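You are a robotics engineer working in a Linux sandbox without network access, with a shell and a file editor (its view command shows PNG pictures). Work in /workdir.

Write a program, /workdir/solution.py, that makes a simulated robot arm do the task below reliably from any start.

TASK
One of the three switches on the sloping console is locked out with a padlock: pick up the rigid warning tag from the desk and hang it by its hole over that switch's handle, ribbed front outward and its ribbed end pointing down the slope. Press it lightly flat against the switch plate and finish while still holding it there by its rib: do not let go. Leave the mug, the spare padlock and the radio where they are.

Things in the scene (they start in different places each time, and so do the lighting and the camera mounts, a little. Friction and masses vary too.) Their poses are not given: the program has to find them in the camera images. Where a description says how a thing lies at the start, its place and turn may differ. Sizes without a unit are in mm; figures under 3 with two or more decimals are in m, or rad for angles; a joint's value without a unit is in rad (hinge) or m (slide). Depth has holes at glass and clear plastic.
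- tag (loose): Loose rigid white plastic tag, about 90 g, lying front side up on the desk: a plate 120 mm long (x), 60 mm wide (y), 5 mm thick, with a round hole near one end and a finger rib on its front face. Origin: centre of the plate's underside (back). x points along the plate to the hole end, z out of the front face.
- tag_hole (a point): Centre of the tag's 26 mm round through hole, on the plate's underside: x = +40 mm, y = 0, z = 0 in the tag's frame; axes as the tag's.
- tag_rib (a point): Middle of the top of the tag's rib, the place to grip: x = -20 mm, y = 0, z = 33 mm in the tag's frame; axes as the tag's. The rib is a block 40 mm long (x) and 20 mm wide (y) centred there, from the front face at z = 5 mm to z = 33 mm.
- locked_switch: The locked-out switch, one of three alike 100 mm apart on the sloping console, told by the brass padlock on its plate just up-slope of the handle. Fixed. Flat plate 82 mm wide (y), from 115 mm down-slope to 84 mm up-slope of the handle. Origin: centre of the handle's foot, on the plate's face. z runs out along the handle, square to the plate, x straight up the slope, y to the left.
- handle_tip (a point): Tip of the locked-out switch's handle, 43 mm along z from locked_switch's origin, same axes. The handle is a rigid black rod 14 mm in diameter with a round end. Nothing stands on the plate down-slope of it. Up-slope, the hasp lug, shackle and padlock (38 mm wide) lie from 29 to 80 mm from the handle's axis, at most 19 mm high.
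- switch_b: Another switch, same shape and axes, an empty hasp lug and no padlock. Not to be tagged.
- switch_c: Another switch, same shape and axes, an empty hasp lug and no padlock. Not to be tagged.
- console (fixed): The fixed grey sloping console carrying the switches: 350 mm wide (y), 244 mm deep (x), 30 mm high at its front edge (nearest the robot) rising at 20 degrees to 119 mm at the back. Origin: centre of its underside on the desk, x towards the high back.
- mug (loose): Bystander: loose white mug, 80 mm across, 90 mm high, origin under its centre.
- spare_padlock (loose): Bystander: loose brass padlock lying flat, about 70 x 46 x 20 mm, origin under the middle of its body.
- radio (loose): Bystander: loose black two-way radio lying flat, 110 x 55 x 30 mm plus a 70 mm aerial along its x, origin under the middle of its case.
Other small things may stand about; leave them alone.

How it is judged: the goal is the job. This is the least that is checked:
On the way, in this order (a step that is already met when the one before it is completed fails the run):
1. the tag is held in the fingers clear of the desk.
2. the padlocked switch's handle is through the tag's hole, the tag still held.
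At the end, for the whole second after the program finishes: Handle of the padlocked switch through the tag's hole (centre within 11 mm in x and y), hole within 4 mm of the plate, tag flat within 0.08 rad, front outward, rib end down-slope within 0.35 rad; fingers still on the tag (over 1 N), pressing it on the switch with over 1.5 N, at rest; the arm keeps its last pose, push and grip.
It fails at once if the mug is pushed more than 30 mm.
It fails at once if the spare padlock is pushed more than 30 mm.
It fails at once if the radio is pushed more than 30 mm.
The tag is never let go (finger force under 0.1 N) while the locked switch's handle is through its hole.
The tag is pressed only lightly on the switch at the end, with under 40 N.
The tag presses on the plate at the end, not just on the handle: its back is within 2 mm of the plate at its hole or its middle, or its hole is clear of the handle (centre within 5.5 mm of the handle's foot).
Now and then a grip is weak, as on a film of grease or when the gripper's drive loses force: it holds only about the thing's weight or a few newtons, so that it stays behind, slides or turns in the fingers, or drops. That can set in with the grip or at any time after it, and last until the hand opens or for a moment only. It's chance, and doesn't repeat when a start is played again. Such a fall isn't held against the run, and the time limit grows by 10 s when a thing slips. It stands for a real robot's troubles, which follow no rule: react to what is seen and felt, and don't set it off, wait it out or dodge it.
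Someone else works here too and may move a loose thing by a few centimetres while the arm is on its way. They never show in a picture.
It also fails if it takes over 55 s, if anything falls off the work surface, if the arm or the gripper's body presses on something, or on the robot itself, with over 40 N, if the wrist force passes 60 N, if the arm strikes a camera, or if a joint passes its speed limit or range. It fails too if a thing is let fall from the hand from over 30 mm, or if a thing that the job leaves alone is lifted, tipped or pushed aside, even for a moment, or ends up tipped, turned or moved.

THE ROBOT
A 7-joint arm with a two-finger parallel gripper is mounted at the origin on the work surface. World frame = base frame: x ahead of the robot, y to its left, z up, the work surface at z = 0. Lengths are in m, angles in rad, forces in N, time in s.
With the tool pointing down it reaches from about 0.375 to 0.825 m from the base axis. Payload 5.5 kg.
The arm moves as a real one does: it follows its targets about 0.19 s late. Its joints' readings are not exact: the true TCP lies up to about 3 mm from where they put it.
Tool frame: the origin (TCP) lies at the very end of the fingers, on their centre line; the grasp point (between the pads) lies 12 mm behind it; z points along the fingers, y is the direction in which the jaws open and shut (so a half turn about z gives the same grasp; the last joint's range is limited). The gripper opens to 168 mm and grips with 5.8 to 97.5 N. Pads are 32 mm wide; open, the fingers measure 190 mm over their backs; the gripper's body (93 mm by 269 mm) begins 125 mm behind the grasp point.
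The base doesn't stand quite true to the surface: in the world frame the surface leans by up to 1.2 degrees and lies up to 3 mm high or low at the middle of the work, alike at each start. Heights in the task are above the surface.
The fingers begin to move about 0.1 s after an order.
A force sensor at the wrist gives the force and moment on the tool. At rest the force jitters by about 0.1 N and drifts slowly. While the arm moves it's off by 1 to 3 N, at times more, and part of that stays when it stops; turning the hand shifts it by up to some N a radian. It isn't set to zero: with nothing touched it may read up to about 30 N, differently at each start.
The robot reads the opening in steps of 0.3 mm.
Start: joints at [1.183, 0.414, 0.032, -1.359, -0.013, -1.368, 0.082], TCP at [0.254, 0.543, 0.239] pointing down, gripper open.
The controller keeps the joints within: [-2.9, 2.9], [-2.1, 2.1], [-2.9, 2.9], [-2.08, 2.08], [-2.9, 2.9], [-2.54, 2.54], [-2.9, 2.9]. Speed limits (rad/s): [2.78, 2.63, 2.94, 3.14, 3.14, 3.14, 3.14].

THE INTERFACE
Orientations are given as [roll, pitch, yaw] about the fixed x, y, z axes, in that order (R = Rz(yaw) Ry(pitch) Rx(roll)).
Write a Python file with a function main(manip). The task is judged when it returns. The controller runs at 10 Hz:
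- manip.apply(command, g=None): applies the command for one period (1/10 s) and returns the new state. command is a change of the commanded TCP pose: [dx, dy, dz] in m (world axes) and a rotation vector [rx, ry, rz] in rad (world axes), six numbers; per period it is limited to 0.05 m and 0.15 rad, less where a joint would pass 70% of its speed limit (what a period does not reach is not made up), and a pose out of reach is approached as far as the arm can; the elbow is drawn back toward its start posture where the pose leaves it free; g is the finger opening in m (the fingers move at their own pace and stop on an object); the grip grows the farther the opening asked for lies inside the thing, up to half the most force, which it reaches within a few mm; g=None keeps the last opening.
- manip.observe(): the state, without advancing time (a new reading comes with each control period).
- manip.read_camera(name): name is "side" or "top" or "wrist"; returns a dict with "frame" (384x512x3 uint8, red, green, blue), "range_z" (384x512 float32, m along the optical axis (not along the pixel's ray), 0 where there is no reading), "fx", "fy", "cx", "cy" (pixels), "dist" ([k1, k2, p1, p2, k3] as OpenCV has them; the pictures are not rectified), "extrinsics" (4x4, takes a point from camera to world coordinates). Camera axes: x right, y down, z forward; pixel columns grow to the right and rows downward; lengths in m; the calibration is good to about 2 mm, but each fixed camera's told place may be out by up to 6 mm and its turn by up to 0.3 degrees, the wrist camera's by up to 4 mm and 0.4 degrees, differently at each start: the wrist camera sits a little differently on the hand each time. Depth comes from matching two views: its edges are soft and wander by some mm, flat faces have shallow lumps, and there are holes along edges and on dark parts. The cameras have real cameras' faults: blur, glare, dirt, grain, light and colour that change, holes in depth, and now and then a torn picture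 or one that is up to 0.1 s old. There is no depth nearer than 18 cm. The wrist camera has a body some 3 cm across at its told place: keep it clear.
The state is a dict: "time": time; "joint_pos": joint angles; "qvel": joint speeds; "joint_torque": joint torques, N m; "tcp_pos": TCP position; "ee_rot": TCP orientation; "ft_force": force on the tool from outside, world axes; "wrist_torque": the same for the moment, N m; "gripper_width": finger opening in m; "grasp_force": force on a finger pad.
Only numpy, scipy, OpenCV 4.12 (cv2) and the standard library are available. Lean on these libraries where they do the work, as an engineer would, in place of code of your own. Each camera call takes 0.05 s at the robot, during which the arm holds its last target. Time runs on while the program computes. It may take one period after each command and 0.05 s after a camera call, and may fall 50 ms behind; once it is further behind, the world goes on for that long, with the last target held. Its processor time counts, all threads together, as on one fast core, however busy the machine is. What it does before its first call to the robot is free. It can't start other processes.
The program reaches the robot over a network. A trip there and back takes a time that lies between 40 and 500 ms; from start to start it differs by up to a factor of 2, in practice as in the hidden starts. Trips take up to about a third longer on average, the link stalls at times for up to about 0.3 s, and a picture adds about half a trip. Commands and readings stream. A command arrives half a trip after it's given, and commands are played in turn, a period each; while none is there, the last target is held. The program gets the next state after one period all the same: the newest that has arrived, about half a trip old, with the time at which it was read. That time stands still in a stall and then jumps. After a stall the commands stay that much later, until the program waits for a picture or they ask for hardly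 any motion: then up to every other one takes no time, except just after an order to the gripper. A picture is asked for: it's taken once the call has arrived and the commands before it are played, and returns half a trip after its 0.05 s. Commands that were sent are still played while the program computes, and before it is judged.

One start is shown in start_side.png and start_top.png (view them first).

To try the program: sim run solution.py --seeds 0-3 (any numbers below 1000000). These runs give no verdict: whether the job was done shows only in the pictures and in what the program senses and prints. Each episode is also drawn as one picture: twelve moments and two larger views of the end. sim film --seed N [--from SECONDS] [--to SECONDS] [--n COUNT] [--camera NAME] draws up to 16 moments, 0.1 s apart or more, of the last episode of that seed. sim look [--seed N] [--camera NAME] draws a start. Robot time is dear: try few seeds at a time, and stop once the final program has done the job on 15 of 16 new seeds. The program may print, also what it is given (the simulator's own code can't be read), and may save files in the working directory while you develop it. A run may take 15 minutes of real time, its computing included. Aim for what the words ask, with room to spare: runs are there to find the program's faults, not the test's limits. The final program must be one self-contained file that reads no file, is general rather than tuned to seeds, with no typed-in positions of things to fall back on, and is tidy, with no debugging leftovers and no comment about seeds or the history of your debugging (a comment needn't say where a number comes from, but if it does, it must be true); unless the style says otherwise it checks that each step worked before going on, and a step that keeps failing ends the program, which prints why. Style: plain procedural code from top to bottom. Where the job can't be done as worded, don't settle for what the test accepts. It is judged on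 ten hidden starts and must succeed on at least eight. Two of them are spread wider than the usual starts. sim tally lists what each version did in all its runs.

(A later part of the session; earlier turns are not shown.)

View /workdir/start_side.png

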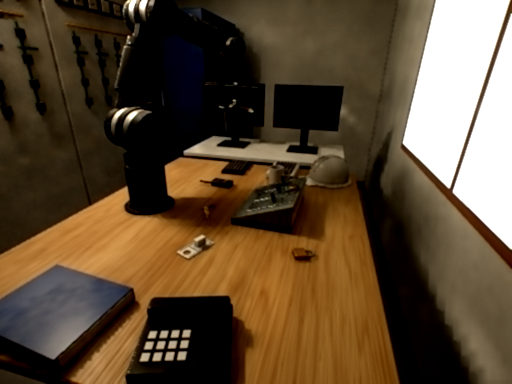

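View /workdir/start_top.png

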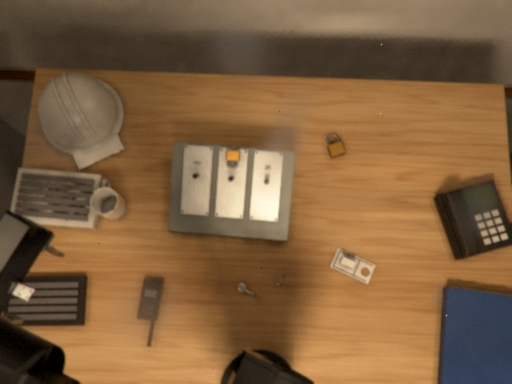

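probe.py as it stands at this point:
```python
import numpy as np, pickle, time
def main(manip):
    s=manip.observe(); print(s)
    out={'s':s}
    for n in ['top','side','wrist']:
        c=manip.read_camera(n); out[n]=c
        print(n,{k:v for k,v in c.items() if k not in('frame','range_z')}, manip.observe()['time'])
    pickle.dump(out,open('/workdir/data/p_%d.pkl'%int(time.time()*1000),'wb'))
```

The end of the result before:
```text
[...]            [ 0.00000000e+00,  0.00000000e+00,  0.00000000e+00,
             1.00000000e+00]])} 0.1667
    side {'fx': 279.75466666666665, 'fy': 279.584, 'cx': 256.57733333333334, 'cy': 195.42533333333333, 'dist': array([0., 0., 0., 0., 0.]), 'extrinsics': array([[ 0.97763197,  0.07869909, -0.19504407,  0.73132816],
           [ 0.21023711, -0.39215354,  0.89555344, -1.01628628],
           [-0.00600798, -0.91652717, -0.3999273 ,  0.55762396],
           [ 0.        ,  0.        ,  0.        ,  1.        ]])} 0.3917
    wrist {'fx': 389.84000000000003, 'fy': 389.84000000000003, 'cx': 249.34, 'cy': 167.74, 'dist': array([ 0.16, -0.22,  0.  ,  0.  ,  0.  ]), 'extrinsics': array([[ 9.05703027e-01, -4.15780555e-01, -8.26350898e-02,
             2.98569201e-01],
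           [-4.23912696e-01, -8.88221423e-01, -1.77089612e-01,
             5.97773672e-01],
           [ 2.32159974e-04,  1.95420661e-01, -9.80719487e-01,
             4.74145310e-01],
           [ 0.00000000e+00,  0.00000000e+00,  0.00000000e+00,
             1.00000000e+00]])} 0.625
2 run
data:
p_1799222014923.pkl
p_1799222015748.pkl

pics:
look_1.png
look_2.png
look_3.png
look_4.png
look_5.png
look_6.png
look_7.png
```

```bash
cd /workdir; python3 -c "
import cv2,numpy as np,pickle,glob
im=[cv2.imread(f'pics/look_{i}.png') for i in range(1,8)];print([i.shape for i in im])
im=[cv2.resize(i,(512,384)) for i in im]
cv2.imwrite('m.png',np.vstack([np.hstack(im[:3]),np.hstack(im[3:6])]))
rows=[]
for f in sorted(glob.glob('data/p_*')):
  d=pickle.load(open(f,'rb'))
  r=[]
  for n in ['top','wrist']:
    c=d[n]; z=c['range_z']; v,u=np.mgrid[:384,:512]
    P=np.stack([(u-c['cx'])/c['fx']*z,(v-c['cy'])/c['fy']*z,z],-1)@c['extrinsics'][:3,:3].T+c['extrinsics'][:3,3]
    h=cv2.applyColorMap(np.clip((P[...,2]+.02)/.15*255,0,255).astype('u1'),cv2.COLORMAP_TURBO);h[z==0]=0
    rows.append(np.hstack([c['frame'][...,::-1],h]))
cv2.imwrite('m2.png',np.vstack([np.hstack(rows[:2]),np.hstack(rows[2:])]))
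"
```

View /workdir/m.png

View /workdir/m2.png

```text
[(384, 512, 3), (384, 512, 3), (384, 512, 3), (384, 512, 3), (384, 512, 3), (384, 512, 3), (384, 512, 3)]
```

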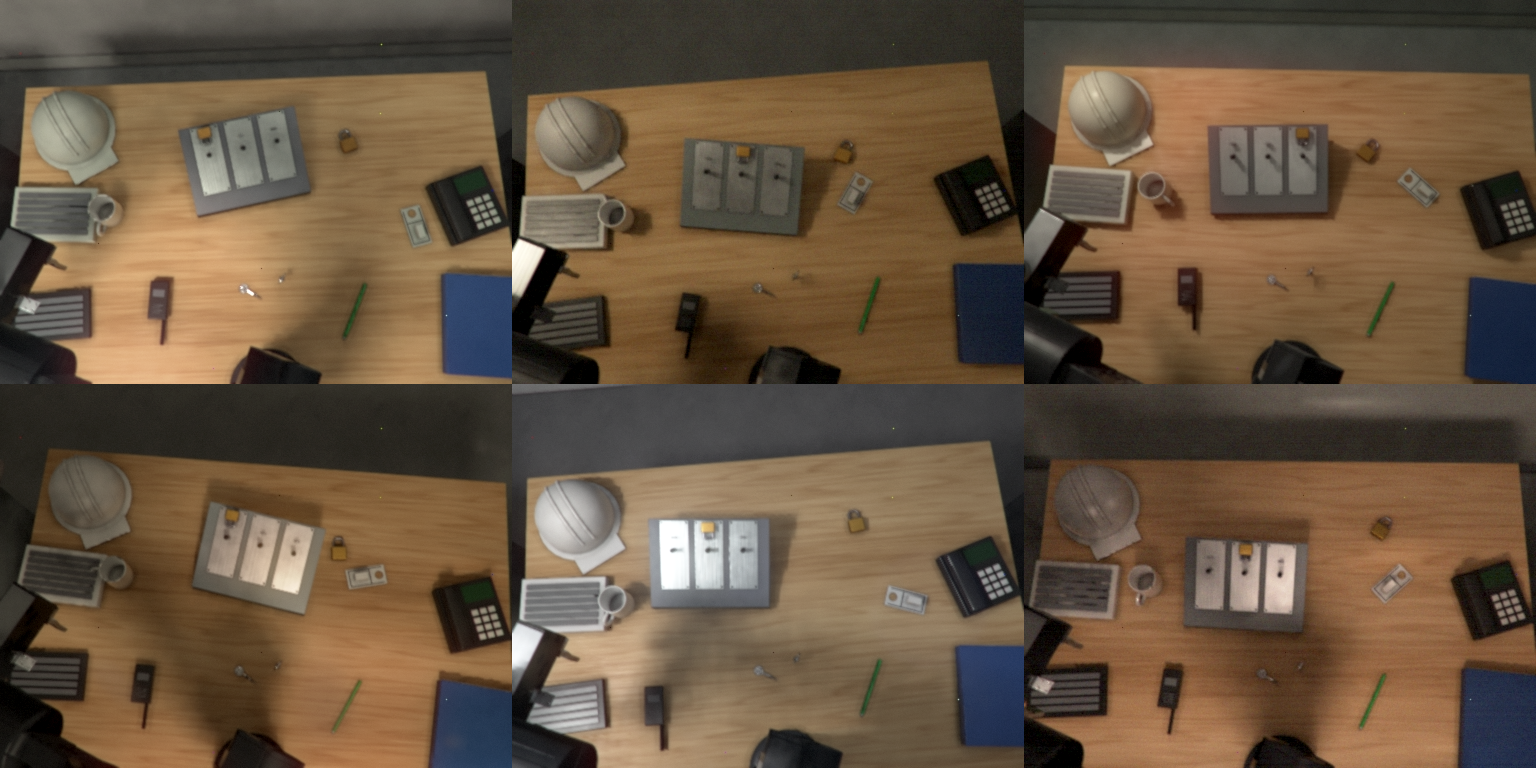

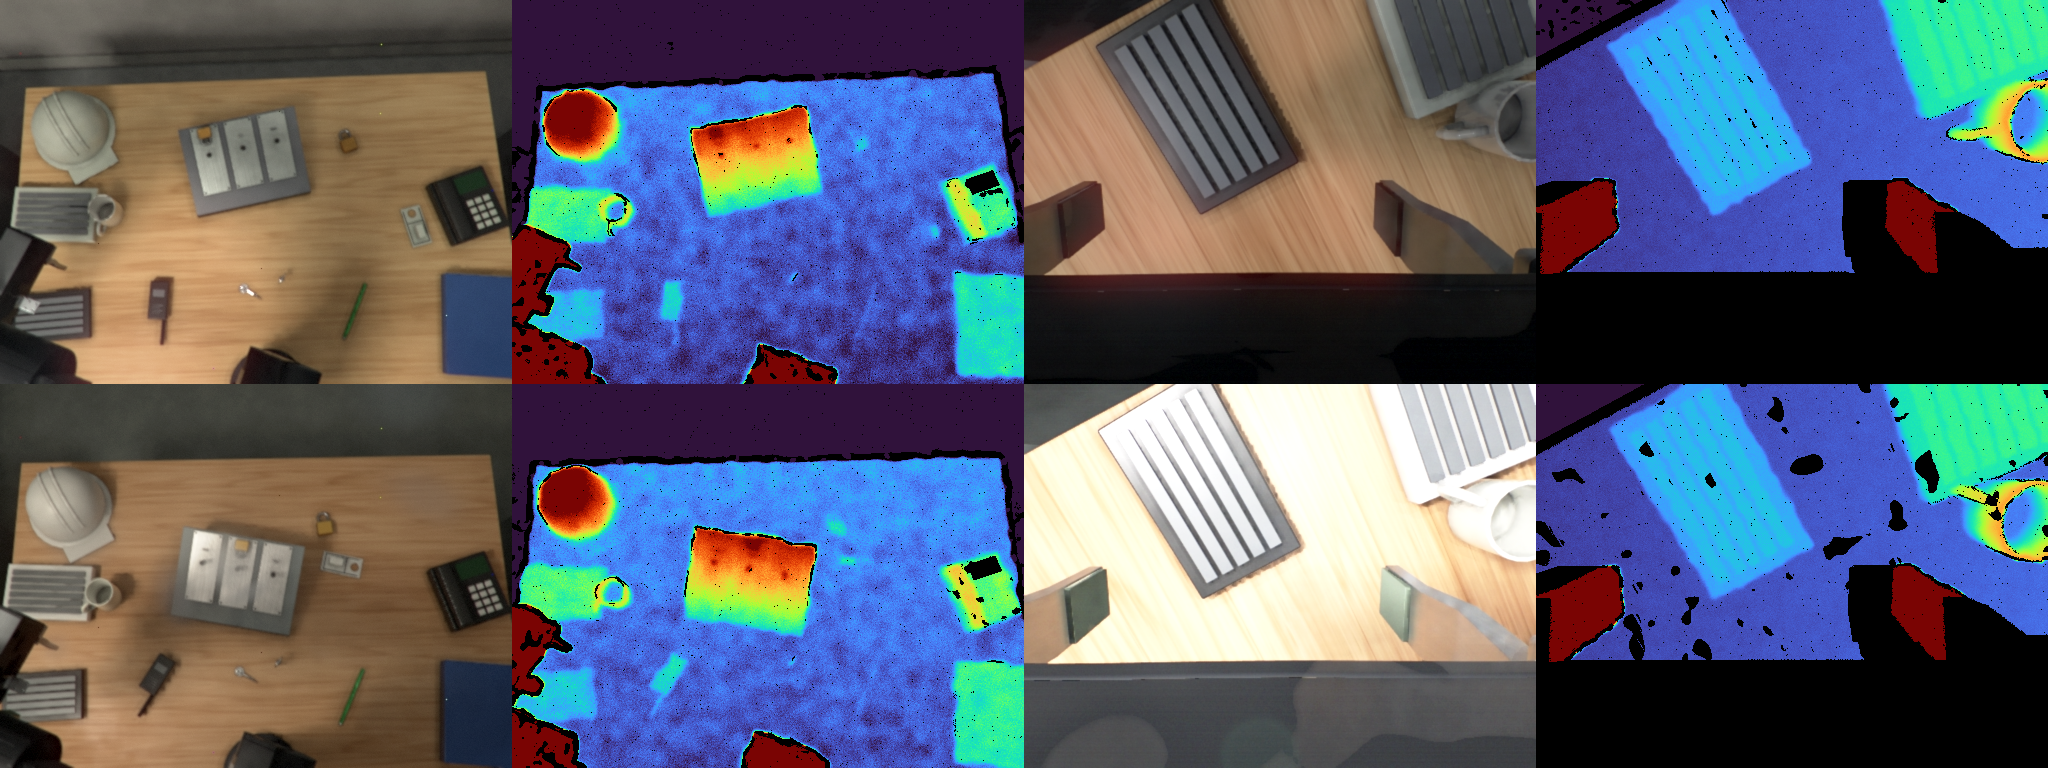

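```bash
cd /workdir; cat > base.py <<'E'
import cv2
import numpy as np
from scipy.spatial.transform import Rotation

SLOPE = np.radians(20)
DOWN = np.diag([1.0, -1.0, -1.0])
def unit(v): return v/np.linalg.norm(v)
def frame(origin, x, z):
    z=unit(np.asarray(z,float)); x=unit(x-np.dot(x,z)*z)
    T=np.eye(4); T[:3,:3]=np.column_stack([x,np.cross(z,x),z]); T[:3,3]=origin
    return T
def tr(T,p): return np.asarray(p)@T[:3,:3].T+T[:3,3]
def shifted(x=0,y=0,z=0,yaw=0):
    return frame([x,y,z],np.array([np.cos(yaw),np.sin(yaw),0]),[0,0,1])
def K(c): return np.array([[c['fx'],0,c['cx']],[0,c['fy'],c['cy']],[0,0,1]])
def cloud(c):
    v,u=np.nonzero(c['range_z']>0)
    xy=cv2.undistortPoints(np.column_stack([u,v]).astype('f4')[:,None],K(c),np.asarray(c['dist'],float))[:,0]
    z=c['range_z'][v,u]
    return tr(c['extrinsics'],np.column_stack([xy*z[:,None],z]))
def project(c,P):
    q=tr(np.linalg.inv(c['extrinsics']),P); x=q[...,0]/q[...,2]; y=q[...,1]/q[...,2]
    r=np.minimum(x*x+y*y,1.0); k=c['dist']; f=1+k[0]*r+k[1]*r*r+k[4]*r**3
    return (c['fx']*x*f+c['cx']).astype('f4'),(c['fy']*y*f+c['cy']).astype('f4')
def grid(half,step):
    n=int(round(half/step)); a=np.arange(-n,n+1)*step
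    return np.meshgrid(a,a)
def ortho(c,T,half,step,z=0):
    x,y=grid(half,step); u,v=project(c,tr(T,np.dstack([x,y,x*0+z])))
    return cv2.remap(c['frame'],u,v,cv2.INTER_LINEAR).astype('f4')
def hmap(P,T,half,step):
    q=tr(np.linalg.inv(T),P); n=int(round(half/step)); N=2*n+1
    i=np.round(q[:,:2]/step).astype(int)+n; ok=((i>=0)&(i<N)).all(1)
    k=i[ok,1]*N+i[ok,0]
    cnt=np.bincount(k,minlength=N*N).reshape(N,N); s=np.bincount(k,q[ok,2],N*N).reshape(N,N)
    return (s/np.maximum(cnt,1)).astype('f4'),cnt>0
def fit_plane(P,T,bands):
    for b in bands:
        q=P[np.abs((P-T[:3,3])@T[:3,2])<b]; m=q.mean(0)
        n=np.linalg.eigh(np.cov(q.T))[1][:,0]; n*=np.sign(n@T[:3,2])
        T=frame(T[:3,3]-n*((T[:3,3]-m)@n),T[:3,0],n)
    return T
def match(img,step,model,half,yaws):
    x,y=grid(half,step); n=x.shape[0]//2; c=img.shape[0]//2; best=(np.inf,)
    for a in yaws:
        t,w=model(np.cos(a)*x+np.sin(a)*y,-np.sin(a)*x+np.cos(a)*y); t=t.astype('f4'); w=w.astype('f4'); w/=w.sum()
        e=cv2.filter2D(img*img,-1,w)-2*cv2.filter2D(img,-1,w*t)+(w*t*t).sum()
        v,_,(i,j),_=cv2.minMaxLoc(e)
        if v<best[0]: best=(v,shifted((i-c)*step,(j-c)*step,0,a))
    return best
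def console_model(x,y):
    ins=(abs(x)<.122)&(abs(y)<.175)
    return ins*(.0745+x*np.tan(SLOPE)),(abs(x)<.14)&(abs(y)<.2)
def tag_model(x,y):
    ins=(abs(x)<.06)&(abs(y)<.03); hole=np.hypot(x-.04,y)<.013
    return ins&~hole,((abs(x)<.072)&(abs(y)<.042))*(1+2*hole)
def overview(c):
    P=cloud(c); P=P[(np.hypot(P[:,0],P[:,1])<1.0)&(P[:,2]>-.06)]
    desk=fit_plane(P[::7],shifted(.5),[.03,.015,.01,.008])
    h,ok=hmap(P,desk,.6,.008); h=np.clip(h,0,.14)
    e,T=match(h,.008,console_model,.25,np.radians(np.arange(-90,91,5)))
    con=desk@T
    h,ok=hmap(P,con,.26,.004); h=cv2.inpaint(np.clip(h*1000,0,140).astype('f4'),(~ok).astype('u1'),2,cv2.INPAINT_NS)/1000
    e,T=match(h,.004,console_model,.25,np.radians(np.arange(-5,5.1,1))); con=con@T
    face=con@frame([0,0,.0745],np.array([1.,0,0]),[-np.sin(SLOPE),0,np.cos(SLOPE)])
    im=ortho(c,desk,.6,.004,.005); br=(im[...,2]+3)/(im[...,0]+3)
    wood=np.median(br[100:200,50:250])
    white=np.clip((br-wood)/(wood*0.6),0,1)*(im.sum(2)>0.6*np.median(im.sum(2)[100:200,50:250]))
    e2,T=match(white.astype('f4'),.004,tag_model,.085,np.radians(np.arange(0,360,10)))
    return desk,face,desk@T,e,e2,white
E
cat > t1.py <<'E'
from base import *
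import pickle,glob,time
rows=[]
for f in sorted(glob.glob('data/p_*')):
    c=pickle.load(open(f,'rb'))['top']; t=time.time()
    desk,face,tag,e,e2,w=overview(c); print(time.time()-t,e**.5,e2,desk[:3,2:].T,face[:3,3],tag[:3,3])
    rows.append(np.hstack([ortho(c,face,.2,.001)[...,::-1],ortho(c,tag,.2,.001,.005)[...,::-1],cv2.resize(w*255,(401,401))[...,None].repeat(3,2)]))
cv2.imwrite('m.png',np.vstack(rows))
E
python3 t1.py
```

View /workdir/m.png

```text
0.7513282299041748 0.020655610333607473 0.0587482750415802 [[-1.97272160e-02 -2.98644539e-03  9.99800939e-01]
 [ 5.00049238e-01  7.12555091e-06 -2.74236072e-03]] [0.66236347 0.05786387 0.07514794] [ 0.44407494 -0.45198939 -0.00519693]
0.7335512638092041 0.019916560361706834 0.0567069947719574 [[-1.99512765e-02  3.15791049e-04  9.99800904e-01]
 [ 4.99972148e-01 -5.27214032e-06  1.98091432e-03]] [0.55029531 0.061933   0.0774804 ] [ 0.59594428 -0.25200799  0.00397566]
[ WARN:0@1.936] global loadsave.cpp:1063 imwrite_ Unsupported depth image for selected encoder is fallbacked to CV_8U.
```

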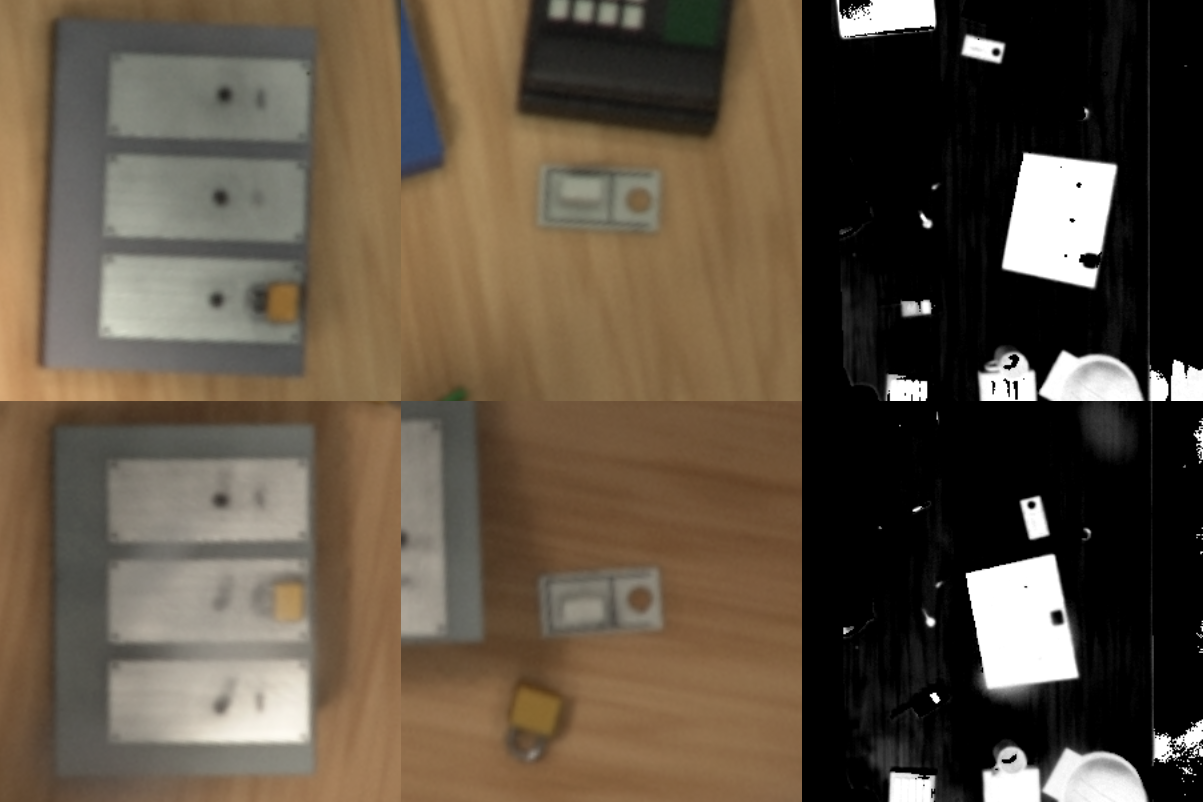

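```bash
cd /workdir; python3 - <<'E'
s=open('base.py').read()
s=s.replace("def match(img,step,model,half,yaws):","def match(img,ok,step,model,half,yaws):\n    ok=ok.astype('f4'); img=img*ok")
s=s.replace("+(w*t*t).sum()","+cv2.filter2D(ok,-1,w*t*t); cov=cv2.filter2D(ok,-1,w); e=np.where(cov>.4,e/np.maximum(cov,.4),9)")
s=s.replace("match(h,.008","match(h,ok,.008").replace("match(h,.004","match(h,ok,.004").replace("match(white.astype('f4'),","match(white.astype('f4'),white>-1,")
s=s.replace("; h=cv2.inpaint(np.clip(h*1000,0,140).astype('f4'),(~ok).astype('u1'),2,cv2.INPAINT_NS)/1000","; h=np.clip(h,0,.14)")
open('base.py','w').write(s)
E
python3 t1.py
cat base.py > probe.py; cat >> probe.py <<'E'
import pickle,time
def rot(q): return Rotation.from_rotvec([q[3],q[4],0]).as_matrix()@Rotation.from_rotvec([0,0,q[5]]).as_matrix()@DOWN
def pose(T):
    n=T[:3,2]; t=np.cross([0,0,1],n); t=t/max(np.linalg.norm(t),1e-9)*np.arccos(min(1,n[2]))
    x=Rotation.from_rotvec(-t).apply(T[:3,0]); return np.r_[T[:3,3],t[:2],np.arctan2(x[1],x[0])]
def main(manip):
    s=manip.observe(); cur=np.r_[s['tcp_pos'],0,0,s['ee_rot'][2]]; log=[]; out={}
    def move(q,g=None,v=.35):
        nonlocal cur
        d=q-cur; n=int(max(3,np.ceil(15*max(np.linalg.norm(d[:3])/v,np.linalg.norm(d[3:])/1.2)))); a=cur
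        for i in range(1,n+1):
            u=i/n; nx=a+d*(3*u*u-2*u**3)
            s=manip.apply(np.r_[nx[:3]-cur[:3],Rotation.from_matrix(rot(nx)@rot(cur).T).as_rotvec()],g); cur=nx; log.append((cur,s))
    def wait(n,g=None):
        for i in range(n): log.append((cur,manip.apply(np.zeros(6),g)))
    def shot(k):
        wait(4); out[k]=manip.read_camera('wrist'); s=out[k]['s']=manip.observe(); print(k,s['time'],(s['tcp_pos']-cur[:3]).round(4),s['joint_pos'].round(2),s['gripper_width'],s['grasp_force'],s['ft_force'].round(1))
    c=out['top']=manip.read_camera('top')
    desk,face,tag,*_=overview(c)
    im=ortho(c,face,.2,.002,.015); sc=[np.mean((im[...,0]-im[...,2])[100+k*50-8:100+k*50+8,146:160]) for k in(-1,0,1)]; print(sc)
    sw=face@shifted(.04,(np.argmax(sc)-1)*.1); out.update(sw=sw,tag=tag,desk=desk)
    move(pose(sw@shifted(-.06,0,.14))); shot('sw14')
    move(pose(sw@shifted(-.06,0,.07))); shot('sw7')
    q=pose(tag@shifted(-.02,0,.12)); m=cur.copy(); m[2]=.2; move(m); m=q.copy(); m[2]=.2; move(m); move(q); shot('tag12')
    move(pose(tag@shifted(-.02,0,.06)),.07); shot('tag6')
    move(pose(tag@shifted(-.02,0,.016)),v=.1); shot('tag1'); wait(10,0.0); shot('grip')
    move(pose(tag@shifted(-.02,0,.06))); shot('held')
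    m=cur.copy(); m[2]=.2; move(m)
    move(pose(sw@shifted(-.06,0,.12)));move(pose(sw@shifted(-.06,0,.075))); shot('over')
    out['log']=log
    pickle.dump(out,open('/workdir/data/q_%d.pkl'%int(time.time()*1000),'wb'))
E
sim run probe.py --seeds 0-2
python3 -c "
from base import *
import pickle,glob
rows=[]
for f in sorted(glob.glob('data/q_*')):
  d=pickle.load(open(f,'rb'))
  a=[];b=[]
  for n in ['sw7','tag6','held','over']:
    c=d[n]; z=c['range_z']; P=np.zeros((384,512,3)); P[z>0]=cloud(c)
    T=d['sw'] if n in('sw7','over') else d['desk']
    h=cv2.applyColorMap(np.clip((tr(np.linalg.inv(T),P)[...,2]+.01)/.08*255,0,255).astype('u1'),cv2.COLORMAP_TURBO);h[z==0]=0
    a.append(c['frame'][:290,:,::-1]);b.append(h[:290])
  rows+=[np.hstack(a),np.hstack(b)]
cv2.imwrite('m2.png',np.vstack(rows))
"
```

View /workdir/m2.png

```text
1.0966205596923828 0.01374708503743493 0.0587482750415802 [[-1.97272160e-02 -2.98644539e-03  9.99800939e-01]
 [ 5.00049238e-01  7.12555091e-06 -2.74236072e-03]] [0.65066971 0.05439123 0.07490683] [ 0.44407494 -0.45198939 -0.00519693]
1.104041576385498 0.012906237133075418 0.0567069947719574 [[-1.99512765e-02  3.15791049e-04  9.99800904e-01]
 [ 4.99972148e-01 -5.27214032e-06  1.98091432e-03]] [0.54254003 0.06471159 0.07732476] [ 0.59594428 -0.25200799  0.00397566]
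seed 0: ran (18.92 s, 0.92 s of it while the program computed)
  peaks (forces smoothed over 0.04 s; joint_speed as a share of its limit): {'wrist_N': 4.09, 'joint_speed': 0.66}
  printed:
    [np.float32(18.102678), np.float32(60.973213), np.float32(17.607143)]
    sw14 4.175 [0.0003 0.0006 0.0008] [ 1.08  0.06 -0.61 -2.05 -0.27 -0.76  0.84] 0.167832 0.0 [ 3.4  2.8 -6.3]
    sw7 5.2917 [0.0001 0.0006 0.0008] [ 1.03  0.27 -0.67 -2.07 -0.06 -0.55  0.64] 0.167832 0.0 [ 3.4  2.4 -6. ]
    tag12 8.7167 [0.0003 0.0004 0.0006] [-0.1   0.67 -0.34 -1.32  0.24 -1.17  1.28] 0.167832 0.0 [ 2.1  0.7 -6.6]
    tag6 9.7583 [ 0.0001  0.0005 -0.0001] [-0.15  0.7  -0.25 -1.4   0.19 -1.05  1.3 ] 0.06993 0.0 [ 2.   0.5 -6.9]
    tag1 11.1667 [-0.0004  0.0005 -0.0008] [-0.21  0.72 -0.16 -1.46  0.13 -0.95  1.34] 0.06993 0.0 [ 1.5  0.8 -7.2]
    grip 12.8917 [0.0002 0.0003 0.0005] [-0.25  0.7  -0.09 -1.48  0.07 -0.95  1.38] 0.019647 48.67388069629669 [ 2.   0.7 -8. ]
    held 13.9167 [ 0.0012 -0.      0.0008] [-0.27  0.64 -0.06 -1.46  0.05 -1.03  1.4 ] 0.019647 48.67434561252594 [ 1.9  0.8 -8. ]
    over 17.5333 [ 0.0003 -0.001   0.0015] [ 0.99  0.23 -0.63 -2.07 -0.11 -0.57  0.68] 0.019647 48.674354553222656 [ 3.6  2.2 -7.9]
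seed 1: ran (19.67 s, 1.19 s of it while the program computed)
  peaks (forces smoothed over 0.04 s; joint_speed as a share of its limit): {'wrist_N': 3.42, 'joint_speed': 0.27}
  printed:
    [np.float32(7.517857), np.float32(7.116071), np.float32(60.705357)]
    sw14 4.1917 [-0.0004  0.0011 -0.0002] [ 0.73  0.22 -0.39 -1.85  0.02 -0.72  0.19] 0.167832 0.0 [-0.9 -4.1 -2.1]
    sw7 5.1167 [0.0003 0.0006 0.0012] [ 0.65  0.34 -0.34 -1.88  0.08 -0.57  0.13] 0.167832 0.0 [-0.6 -4.  -1.8]
    tag12 9.15 [ 0.0001  0.0005 -0.0003] [-0.66  0.59 -0.16 -1.43  0.12 -1.12 -1.02] 0.167832 0.0 [-0.3 -4.2 -1.9]
    tag6 10.0833 [0.0001 0.0002 0.0001] [-0.69  0.64 -0.12 -1.5   0.1  -1.   -1.01] 0.06993 0.0 [-0.  -4.2 -1.6]
    tag1 11.4167 [-0.0003  0.0007 -0.0008] [-0.72  0.68 -0.07 -1.55  0.08 -0.91 -0.99] 0.06993 0.0 [-0.3 -4.1 -1.9]
    grip 13.05 [0.0002 0.0003 0.0005] [-0.74  0.67 -0.04 -1.56  0.05 -0.91 -0.97] 0.01998 48.525516986846924 [-0.6 -4.4 -2.5]
    held 13.9917 [ 0.0005 -0.      0.0011] [-0.75  0.61 -0.03 -1.53  0.04 -0.99 -0.96] 0.01998 48.525457978248596 [-0.1 -4.  -2.9]
    over 18.3167 [-0.0013 -0.0008  0.0007] [ 0.33  0.22  0.04 -1.99 -0.16 -0.57  0.33] 0.01998 48.524542450904846 [-1.  -4.4 -3.1]
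seed 2: ran (16.98 s, 1.14 s of it while the program computed)
  peaks (forces smoothed over 0.04 s; joint_speed as a share of its limit): {'wrist_N': 4.05, 'joint_speed': 0.38}; upsets: ['tag was moved 19 mm at 7.2 s']
  printed:
    [np.float32(17.040178), np.float32(74.63839), np.float32(19.522322)]
    sw14 4.2 [0.0001 0.001  0.0007] [ 0.96  0.14 -0.54 -1.97 -0.19 -0.74  0.71] 0.167832 0.0 [-0.8 -1.9 -5.8]
    sw7 5.1 [ 0.0003 -0.0004  0.0009] [ 0.85  0.29 -0.51 -2.01 -0.09 -0.56  0.61] 0.167832 0.0 [-0.4 -2.  -6.4]
    tag12 7.9083 [ 0.0001  0.0005 -0.0001] [-0.16  0.54 -0.3  -1.52  0.18 -1.09  0.2 ] 0.167832 0.0 [-1.  -1.7 -6.2]
    tag6 8.8083 [-0.0001  0.0004 -0.0003] [-0.21  0.59 -0.23 -1.59  0.16 -0.96  0.21] 0.06993 0.0 [-0.5 -2.2 -6.1]
    tag1 10.1167 [-0.0008  0.0005 -0.0012] [-0.25  0.62 -0.15 -1.64  0.13 -0.86  0.24] 0.06993 0.0 [-0.7 -1.8 -6.5]
    grip 11.725 [0.0002 0.0003 0.0005] [-0.29  0.61 -0.1  -1.66  0.09 -0.86  0.27] 0.019647 48.72430443763733 [-0.7 -2.  -6.9]
    held 12.6333 [0.0008 0.     0.0009] [-0.3   0.54 -0.09 -1.63  0.07 -0.94  0.28] 0.019647 48.7226539850235 [-0.7 -2.1 -7.2]
    over 15.6333 [-0.0001  0.0003  0.0018] [ 0.65  0.19 -0.27 -2.07 -0.25 -0.58  0.74] 0.019647 48.72509300708771 [-0.9 -1.5 -6.7]
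seed 0 drawn, picture: /workdir/pics/film_5_0.png
seed 1 drawn, picture: /workdir/pics/film_5_1.png
seed 2 drawn, picture: /workdir/pics/film_5_2.png
3 run
[ WARN:0@2.473] global loadsave.cpp:1063 imwrite_ Unsupported depth image for selected encoder is fallbacked to CV_8U.
```

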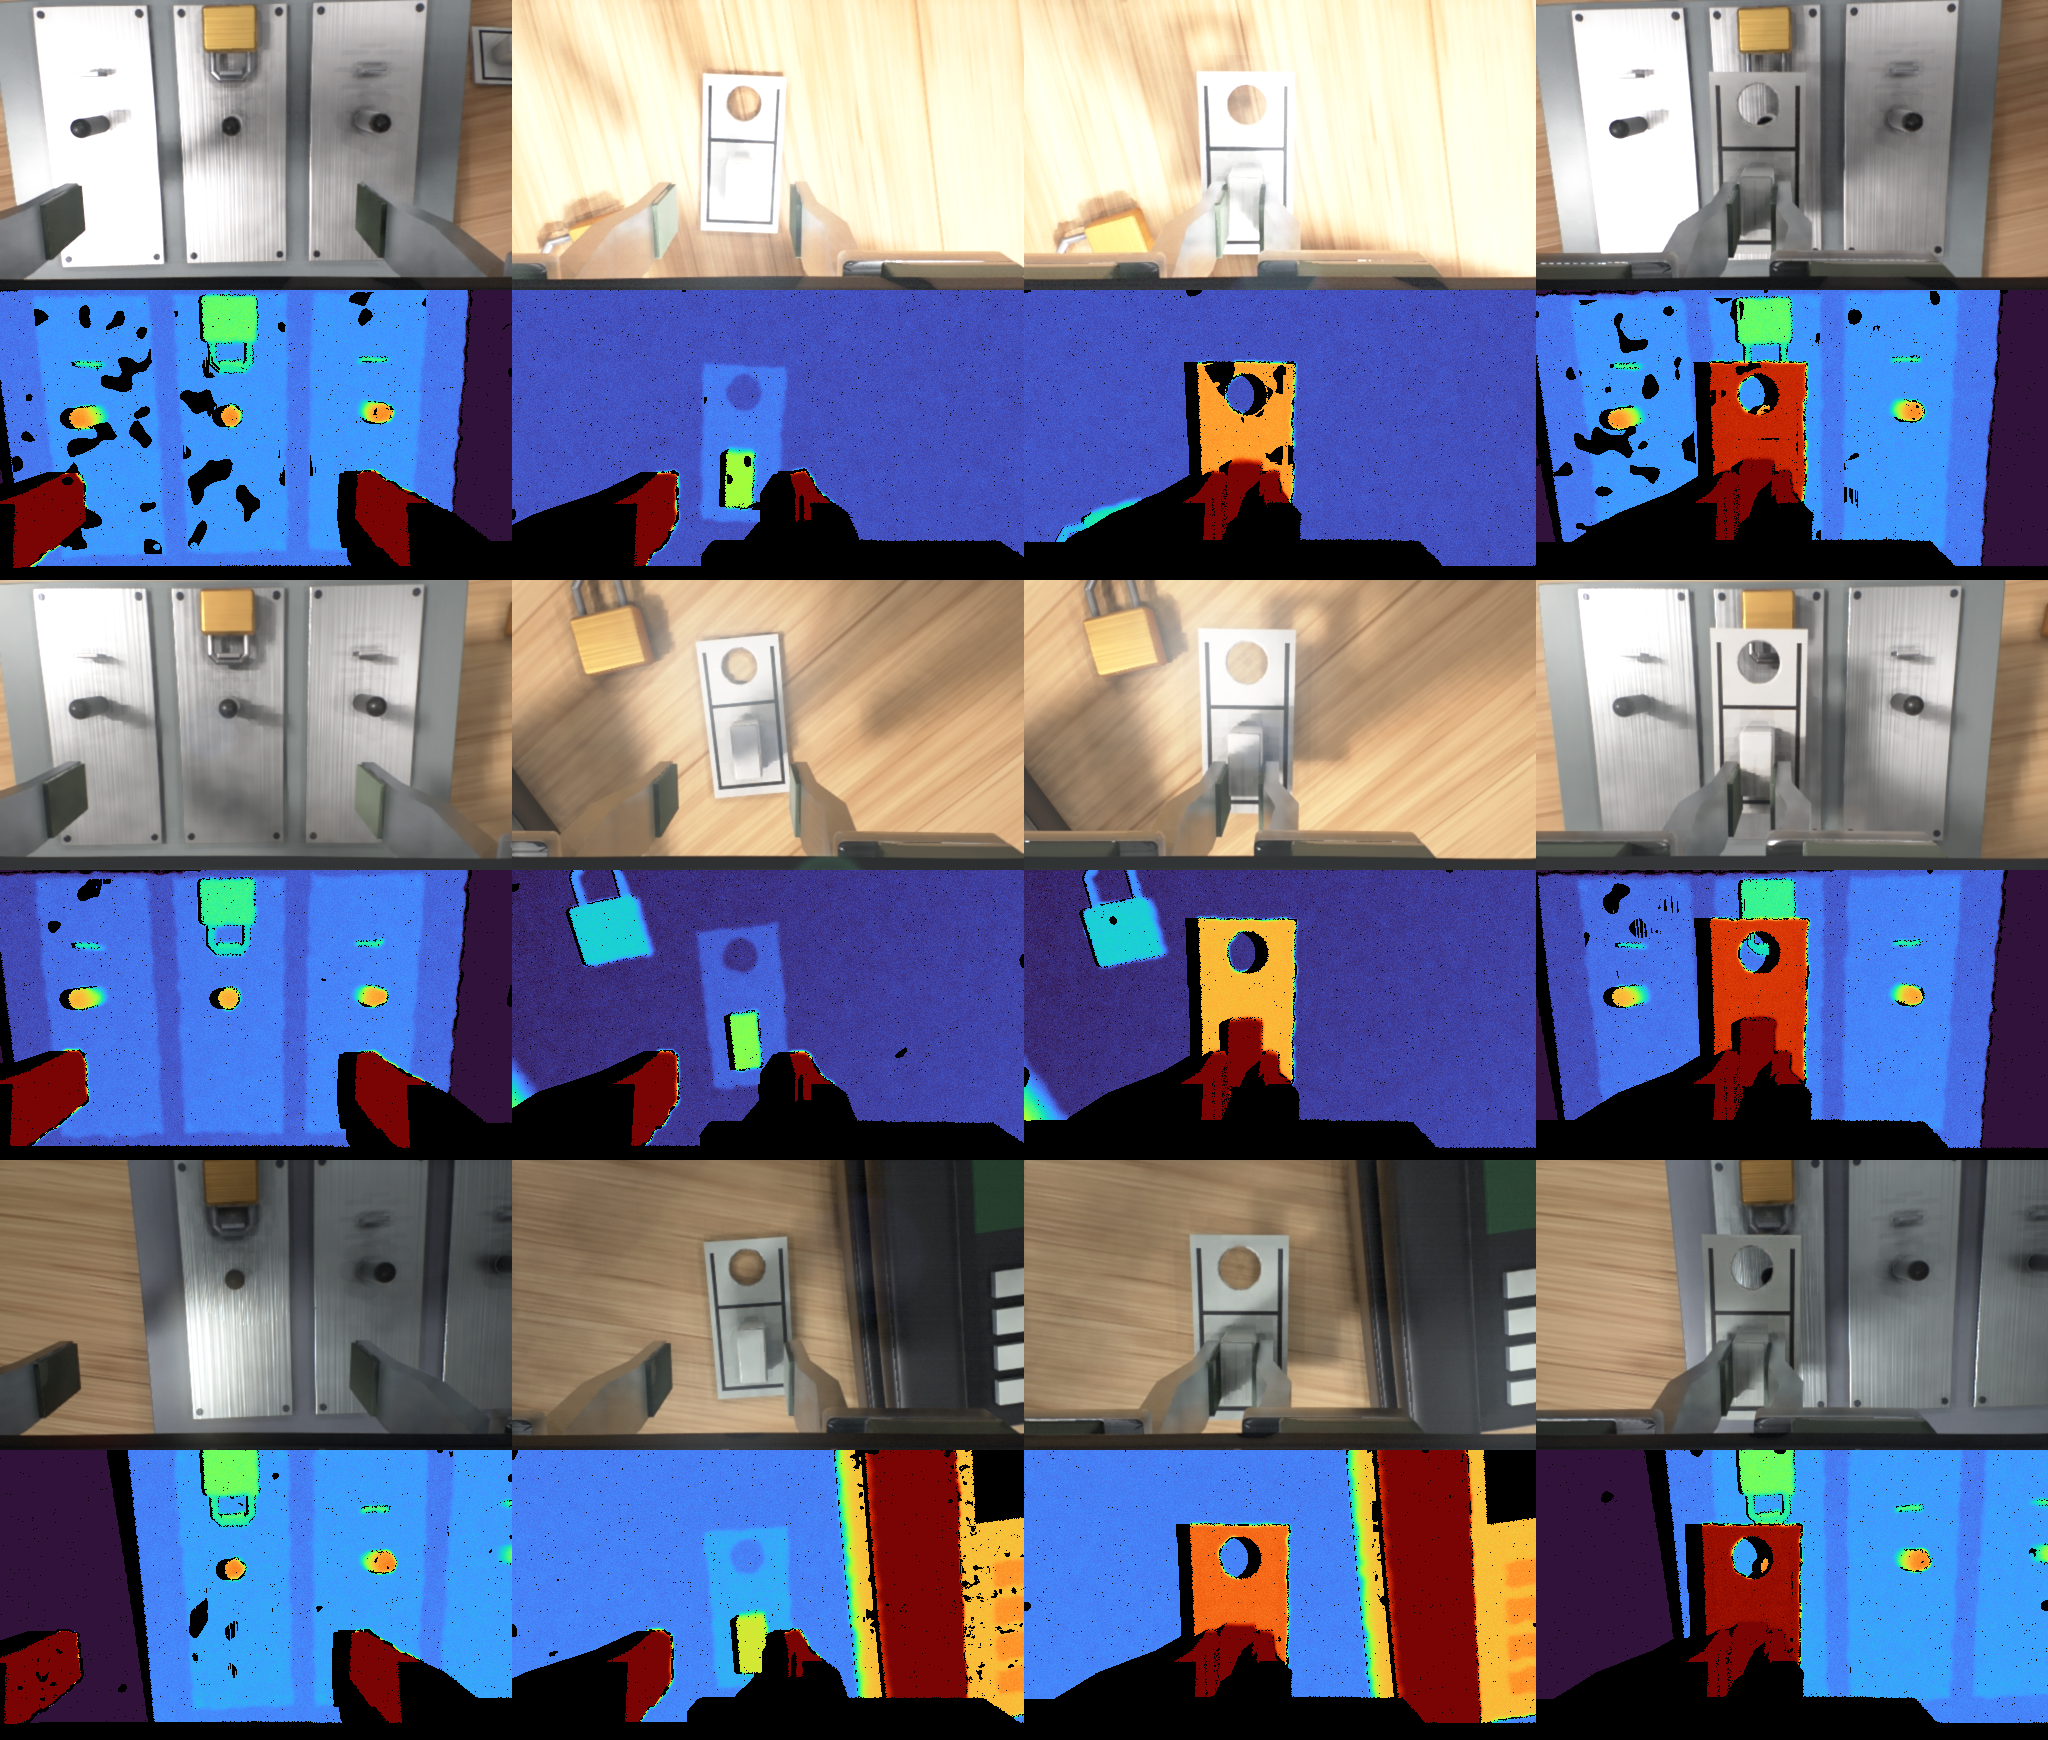

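```bash
cd /workdir; cat > t2.py <<'E'
from probe import *
import glob
from scipy.optimize import least_squares
D=[pickle.load(open(f,'rb')) for f in sorted(glob.glob('data/q_*'))]
for d in D:
    for k in ['sw14','sw7','over']:
        s=d[k]['s']; R=Rotation.from_euler('xyz',s['ee_rot']).as_matrix()
        print(k,s['tcp_pos'].round(3),s['joint_pos'][3],np.degrees(Rotation.from_matrix(R.T@d['sw'][:3,:3]@DOWN).as_rotvec()).round(2))
S=[s for d in D for c,s in d['log']][::5]
Q=np.array([s['joint_pos'] for s in S]); P=np.array([s['tcp_pos'] for s in S])
def fk(x,Q,sg):
    R=np.tile(np.eye(3),(len(Q),1,1)); p=np.zeros((len(Q),3))
    for i in range(7):
        ax=np.array([0,0,1.]) if i%2==0 else np.array([0,sg[i//2],0.])
        R=R@Rotation.from_rotvec(Q[:,i:i+1]*ax).as_matrix(); p=p+R@x[3*i:3*i+3]
    return p
for sg in [(1,-1,1),(1,-1,-1),(1,1,1),(1,1,-1)]:
    r=least_squares(lambda x:np.r_[(fk(x,Q,sg)-P).ravel(),1e-4*x],np.zeros(21)); print(sg,np.abs(r.fun).max(),r.x.reshape(7,3).round(3).tolist())
for c,s in D[0]['log'][:45]: print(round(s['time'],2),c[:3].round(3),s['tcp_pos'].round(3),s['joint_pos'].round(2),s['ft_force'].round(1))
E
python3 t2.py
```

View /workdir/pics/film_5_0.png

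```text
sw14 [0.475 0.078 0.201] -2.051495681567474 [-0.01 -0.04  0.08]
sw7 [0.5   0.074 0.136] -2.0659211951127285 [-0.03 -0.01  0.01]
over [0.498 0.072 0.142] -2.0739289746352627 [-0.13  0.11 -0.54]
sw14 [0.513 0.096 0.202] -1.9712796765086353 [-0.04 -0.02  0.08]
sw7 [0.538 0.091 0.137] -2.0052753812613124 [ 0.06 -0.03 -0.05]
over [0.536 0.092 0.143] -2.0679752359456804 [-0.07 -0.06 -0.03]
sw14 [0.566 0.143 0.198] -1.8518925312361758 [-0.05  0.07  0.07]
sw7 [0.592 0.147 0.134] -1.8803084653195685 [ 0.01 -0.04  0.05]
over [0.589 0.145 0.138] -1.9928568882455737 [0.08 0.03 0.03]
(1, -1, 1) 0.04635121579061849 [[-0.089, 0.045, 0.176], [0.052, 0.045, 0.193], [-0.039, -0.036, 0.193], [-0.197, -0.036, 0.429], [0.473, -0.031, 0.429], [-0.282, -0.031, 0.013], [-0.006, 0.001, 0.013]]
(1, -1, -1) 3.3497997798595736e-05 [[0.0, 0.05, 0.335], [-0.0, 0.05, 0.236], [0.0, -0.041, 0.236], [-0.0, -0.041, 0.207], [0.0, -0.03, 0.207], [0.0, -0.03, 0.222], [-0.0, 0.0, 0.222]]
(1, 1, 1) 0.03356204361886708 [[0.08, 0.061, 0.167], [-0.093, 0.037, -0.096], [0.964, -0.059, -0.007], [0.014, -0.13, 0.19], [-0.003, 0.029, 0.151], [0.202, 0.025, -0.098], [-0.006, -0.008, -0.138]]
(1, 1, -1) 0.042312360736557975 [[0.098, 0.046, 0.087], [-0.135, 0.053, 0.104], [0.909, -0.099, -0.035], [-0.084, -0.071, 0.151], [0.506, -0.067, 0.199], [-0.11, 0.093, -0.128], [-0.002, 0.001, -0.072]]
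1.24 [0.255 0.541 0.238] [0.254 0.543 0.238] [ 1.18  0.41  0.03 -1.36 -0.01 -1.37  0.08] [ 2.2  4.2 -6.9]
1.35 [0.259 0.533 0.237] [0.254 0.543 0.238] [ 1.18  0.41  0.03 -1.36 -0.01 -1.37  0.08] [ 2.4  3.9 -6.8]
1.44 [0.264 0.521 0.236] [0.254 0.543 0.238] [ 1.18  0.41  0.03 -1.36 -0.01 -1.37  0.08] [ 2.1  4.1 -7.1]
1.55 [0.272 0.506 0.235] [0.254 0.543 0.238] [ 1.18  0.41  0.03 -1.36 -0.01 -1.37  0.09] [ 1.7  5.1 -6.6]
1.65 [0.281 0.487 0.233] [0.257 0.538 0.237] [ 1.18  0.41  0.02 -1.37 -0.01 -1.36  0.1 ] [ 2.   6.1 -6.7]
1.75 [0.291 0.465 0.232] [0.263 0.527 0.236] [ 1.18  0.39  0.01 -1.4  -0.02 -1.35  0.11] [ 2.3  5.4 -7.5]
1.84 [0.303 0.44  0.23 ] [0.269 0.514 0.236] [ 1.19  0.38 -0.01 -1.43 -0.02 -1.33  0.13] [ 2.2  4.8 -7.1]
1.95 [0.316 0.413 0.228] [0.278 0.496 0.235] [ 1.19  0.35 -0.04 -1.47 -0.03 -1.31  0.17] [ 3.2  5.  -7.3]
2.05 [0.329 0.385 0.225] [0.287 0.476 0.234] [ 1.19  0.33 -0.06 -1.51 -0.03 -1.29  0.2 ] [ 3.3  4.6 -6.7]
2.14 [0.343 0.356 0.223] [0.296 0.456 0.232] [ 1.2   0.31 -0.09 -1.55 -0.04 -1.27  0.24] [ 1.7  5.6 -6.6]
2.25 [0.357 0.326 0.221] [0.309 0.429 0.23 ] [ 1.2   0.28 -0.13 -1.6  -0.06 -1.24  0.29] [ 2.9  4.5 -6.1]
2.34 [0.372 0.295 0.218] [0.321 0.404 0.228] [ 1.2   0.25 -0.16 -1.65 -0.07 -1.21  0.34] [ 3.2  5.1 -7. ]
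2.45 [0.386 0.265 0.216] [0.336 0.374 0.226] [ 1.2   0.22 -0.2  -1.7  -0.09 -1.17  0.4 ] [ 2.8  4.9 -7.2]
2.54 [0.4   0.236 0.213] [0.348 0.347 0.224] [ 1.2   0.19 -0.23 -1.75 -0.11 -1.14  0.45] [ 1.6  3.5 -6.7]
2.64 [0.413 0.207 0.211] [0.361 0.318 0.221] [ 1.2   0.16 -0.27 -1.8  -0.13 -1.11  0.5 ] [ 2.9  3.9 -7. ]
2.75 [0.426 0.181 0.209] [0.376 0.286 0.219] [ 1.19  0.14 -0.3  -1.85 -0.16 -1.07  0.56] [ 3.8  4.6 -7.8]
2.84 [0.437 0.156 0.207] [0.389 0.259 0.216] [ 1.18  0.11 -0.34 -1.89 -0.18 -1.04  0.61] [ 3.3  3.1 -6.6]
2.95 [0.448 0.134 0.205] [0.404 0.228 0.214] [ 1.17  0.09 -0.38 -1.93 -0.21 -1.    0.67] [ 4.   3.2 -6.1]
3.05 [0.457 0.115 0.204] [0.417 0.2   0.212] [ 1.16  0.07 -0.41 -1.96 -0.23 -0.96  0.71] [ 3.5  1.9 -5.8]
3.15 [0.464 0.099 0.202] [0.429 0.174 0.209] [ 1.14  0.06 -0.45 -1.99 -0.25 -0.92  0.75] [ 4.   2.9 -7. ]
3.25 [0.47  0.087 0.202] [0.44  0.151 0.207] [ 1.13  0.05 -0.48 -2.01 -0.26 -0.89  0.78] [ 3.8  2.2 -6.1]
3.35 [0.473 0.08  0.201] [0.45  0.13  0.206] [ 1.11  0.05 -0.52 -2.02 -0.27 -0.85  0.8 ] [ 3.4  1.2 -6.2]
3.44 [0.475 0.077 0.201] [0.458 0.114 0.204] [ 1.1   0.05 -0.54 -2.04 -0.27 -0.83  0.82] [ 3.6  2.1 -5.9]
3.54 [0.475 0.077 0.201] [0.465 0.099 0.204] [ 1.1   0.05 -0.57 -2.04 -0.28 -0.8   0.83] [ 4.2  1.7 -7.5]
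3.65 [0.475 0.077 0.201] [0.47  0.088 0.203] [ 1.09  0.05 -0.59 -2.05 -0.28 -0.78  0.84] [ 3.4  1.9 -6.6]
3.75 [0.475 0.077 0.201] [0.473 0.081 0.202] [ 1.09  0.06 -0.61 -2.05 -0.28 -0.77  0.84] [ 3.8  2.  -6.9]
3.84 [0.475 0.077 0.201] [0.474 0.079 0.202] [ 1.08  0.06 -0.61 -2.05 -0.28 -0.77  0.84] [ 3.6  2.2 -6.4]
4.28 [0.478 0.077 0.191] [0.475 0.078 0.201] [ 1.08  0.06 -0.61 -2.05 -0.27 -0.76  0.84] [ 3.7  2.8 -6.2]
4.38 [0.487 0.075 0.168] [0.475 0.078 0.201] [ 1.08  0.06 -0.61 -2.05 -0.27 -0.76  0.84] [ 3.6  2.8 -6.4]
4.47 [0.496 0.074 0.146] [0.475 0.078 0.201] [ 1.08  0.06 -0.61 -2.05 -0.27 -0.76  0.84] [ 3.1  2.9 -5.8]
4.58 [0.499 0.073 0.135] [0.479 0.08  0.195] [ 1.08  0.08 -0.62 -2.05 -0.25 -0.73  0.82] [ 2.9  3.1 -4.8]
4.67 [0.499 0.073 0.135] [0.484 0.08  0.179] [ 1.07  0.13 -0.64 -2.06 -0.2  -0.68  0.77] [ 3.2  2.2 -5.3]
4.77 [0.499 0.073 0.135] [0.49  0.077 0.16 ] [ 1.06  0.19 -0.66 -2.06 -0.14 -0.63  0.72] [ 3.   1.7 -6.8]
4.87 [0.499 0.073 0.135] [0.494 0.073 0.144] [ 1.04  0.25 -0.67 -2.07 -0.1  -0.58  0.67] [ 4.3  1.9 -8.1]
4.97 [0.499 0.073 0.135] [0.497 0.071 0.136] [ 1.03  0.27 -0.67 -2.07 -0.07 -0.56  0.65] [ 3.8  2.1 -7.6]
5.39 [0.499 0.073 0.152] [0.5   0.074 0.136] [ 1.03  0.27 -0.67 -2.07 -0.06 -0.55  0.64] [ 3.4  2.6 -6.3]
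5.48 [0.499 0.073 0.183] [0.5   0.074 0.136] [ 1.03  0.27 -0.67 -2.07 -0.06 -0.55  0.64] [ 3.5  2.6 -6.3]
5.59 [0.499 0.073 0.2  ] [0.499 0.073 0.137] [ 1.03  0.27 -0.67 -2.07 -0.06 -0.55  0.64] [ 4.4  3.8 -7.3]
5.68 [0.5   0.071 0.2  ] [0.497 0.07  0.143] [ 1.04  0.26 -0.68 -2.06 -0.07 -0.58  0.64] [ 3.2  2.1 -9. ]
5.78 [0.502 0.064 0.2  ] [0.498 0.07  0.164] [ 1.06  0.23 -0.7  -2.03 -0.09 -0.64  0.66] [ 4.   1.2 -5.9]
5.89 [0.505 0.054 0.2  ] [0.501 0.073 0.187] [ 1.09  0.19 -0.72 -1.99 -0.11 -0.69  0.67] [ 3.8  2.1 -3.2]
5.98 [0.51  0.041 0.2  ] [0.501 0.073 0.197] [ 1.1   0.17 -0.73 -1.98 -0.12 -0.72  0.68] [ 3.8  2.3 -4.4]
6.09 [0.515 0.025 0.2  ] [0.501 0.069 0.199] [ 1.09  0.18 -0.73 -1.97 -0.11 -0.73  0.68] [ 3.3  4.1 -6.4]
6.18 [0.521 0.007 0.2  ] [0.503 0.061 0.2  ] [ 1.06  0.18 -0.73 -1.95 -0.08 -0.75  0.67] [ 2.9  3.3 -5.6]
6.28 [ 0.527 -0.013  0.2  ] [0.507 0.048 0.201] [ 1.01  0.2  -0.73 -1.93 -0.04 -0.76  0.65] [ 2.1  2.9 -6.2]
```

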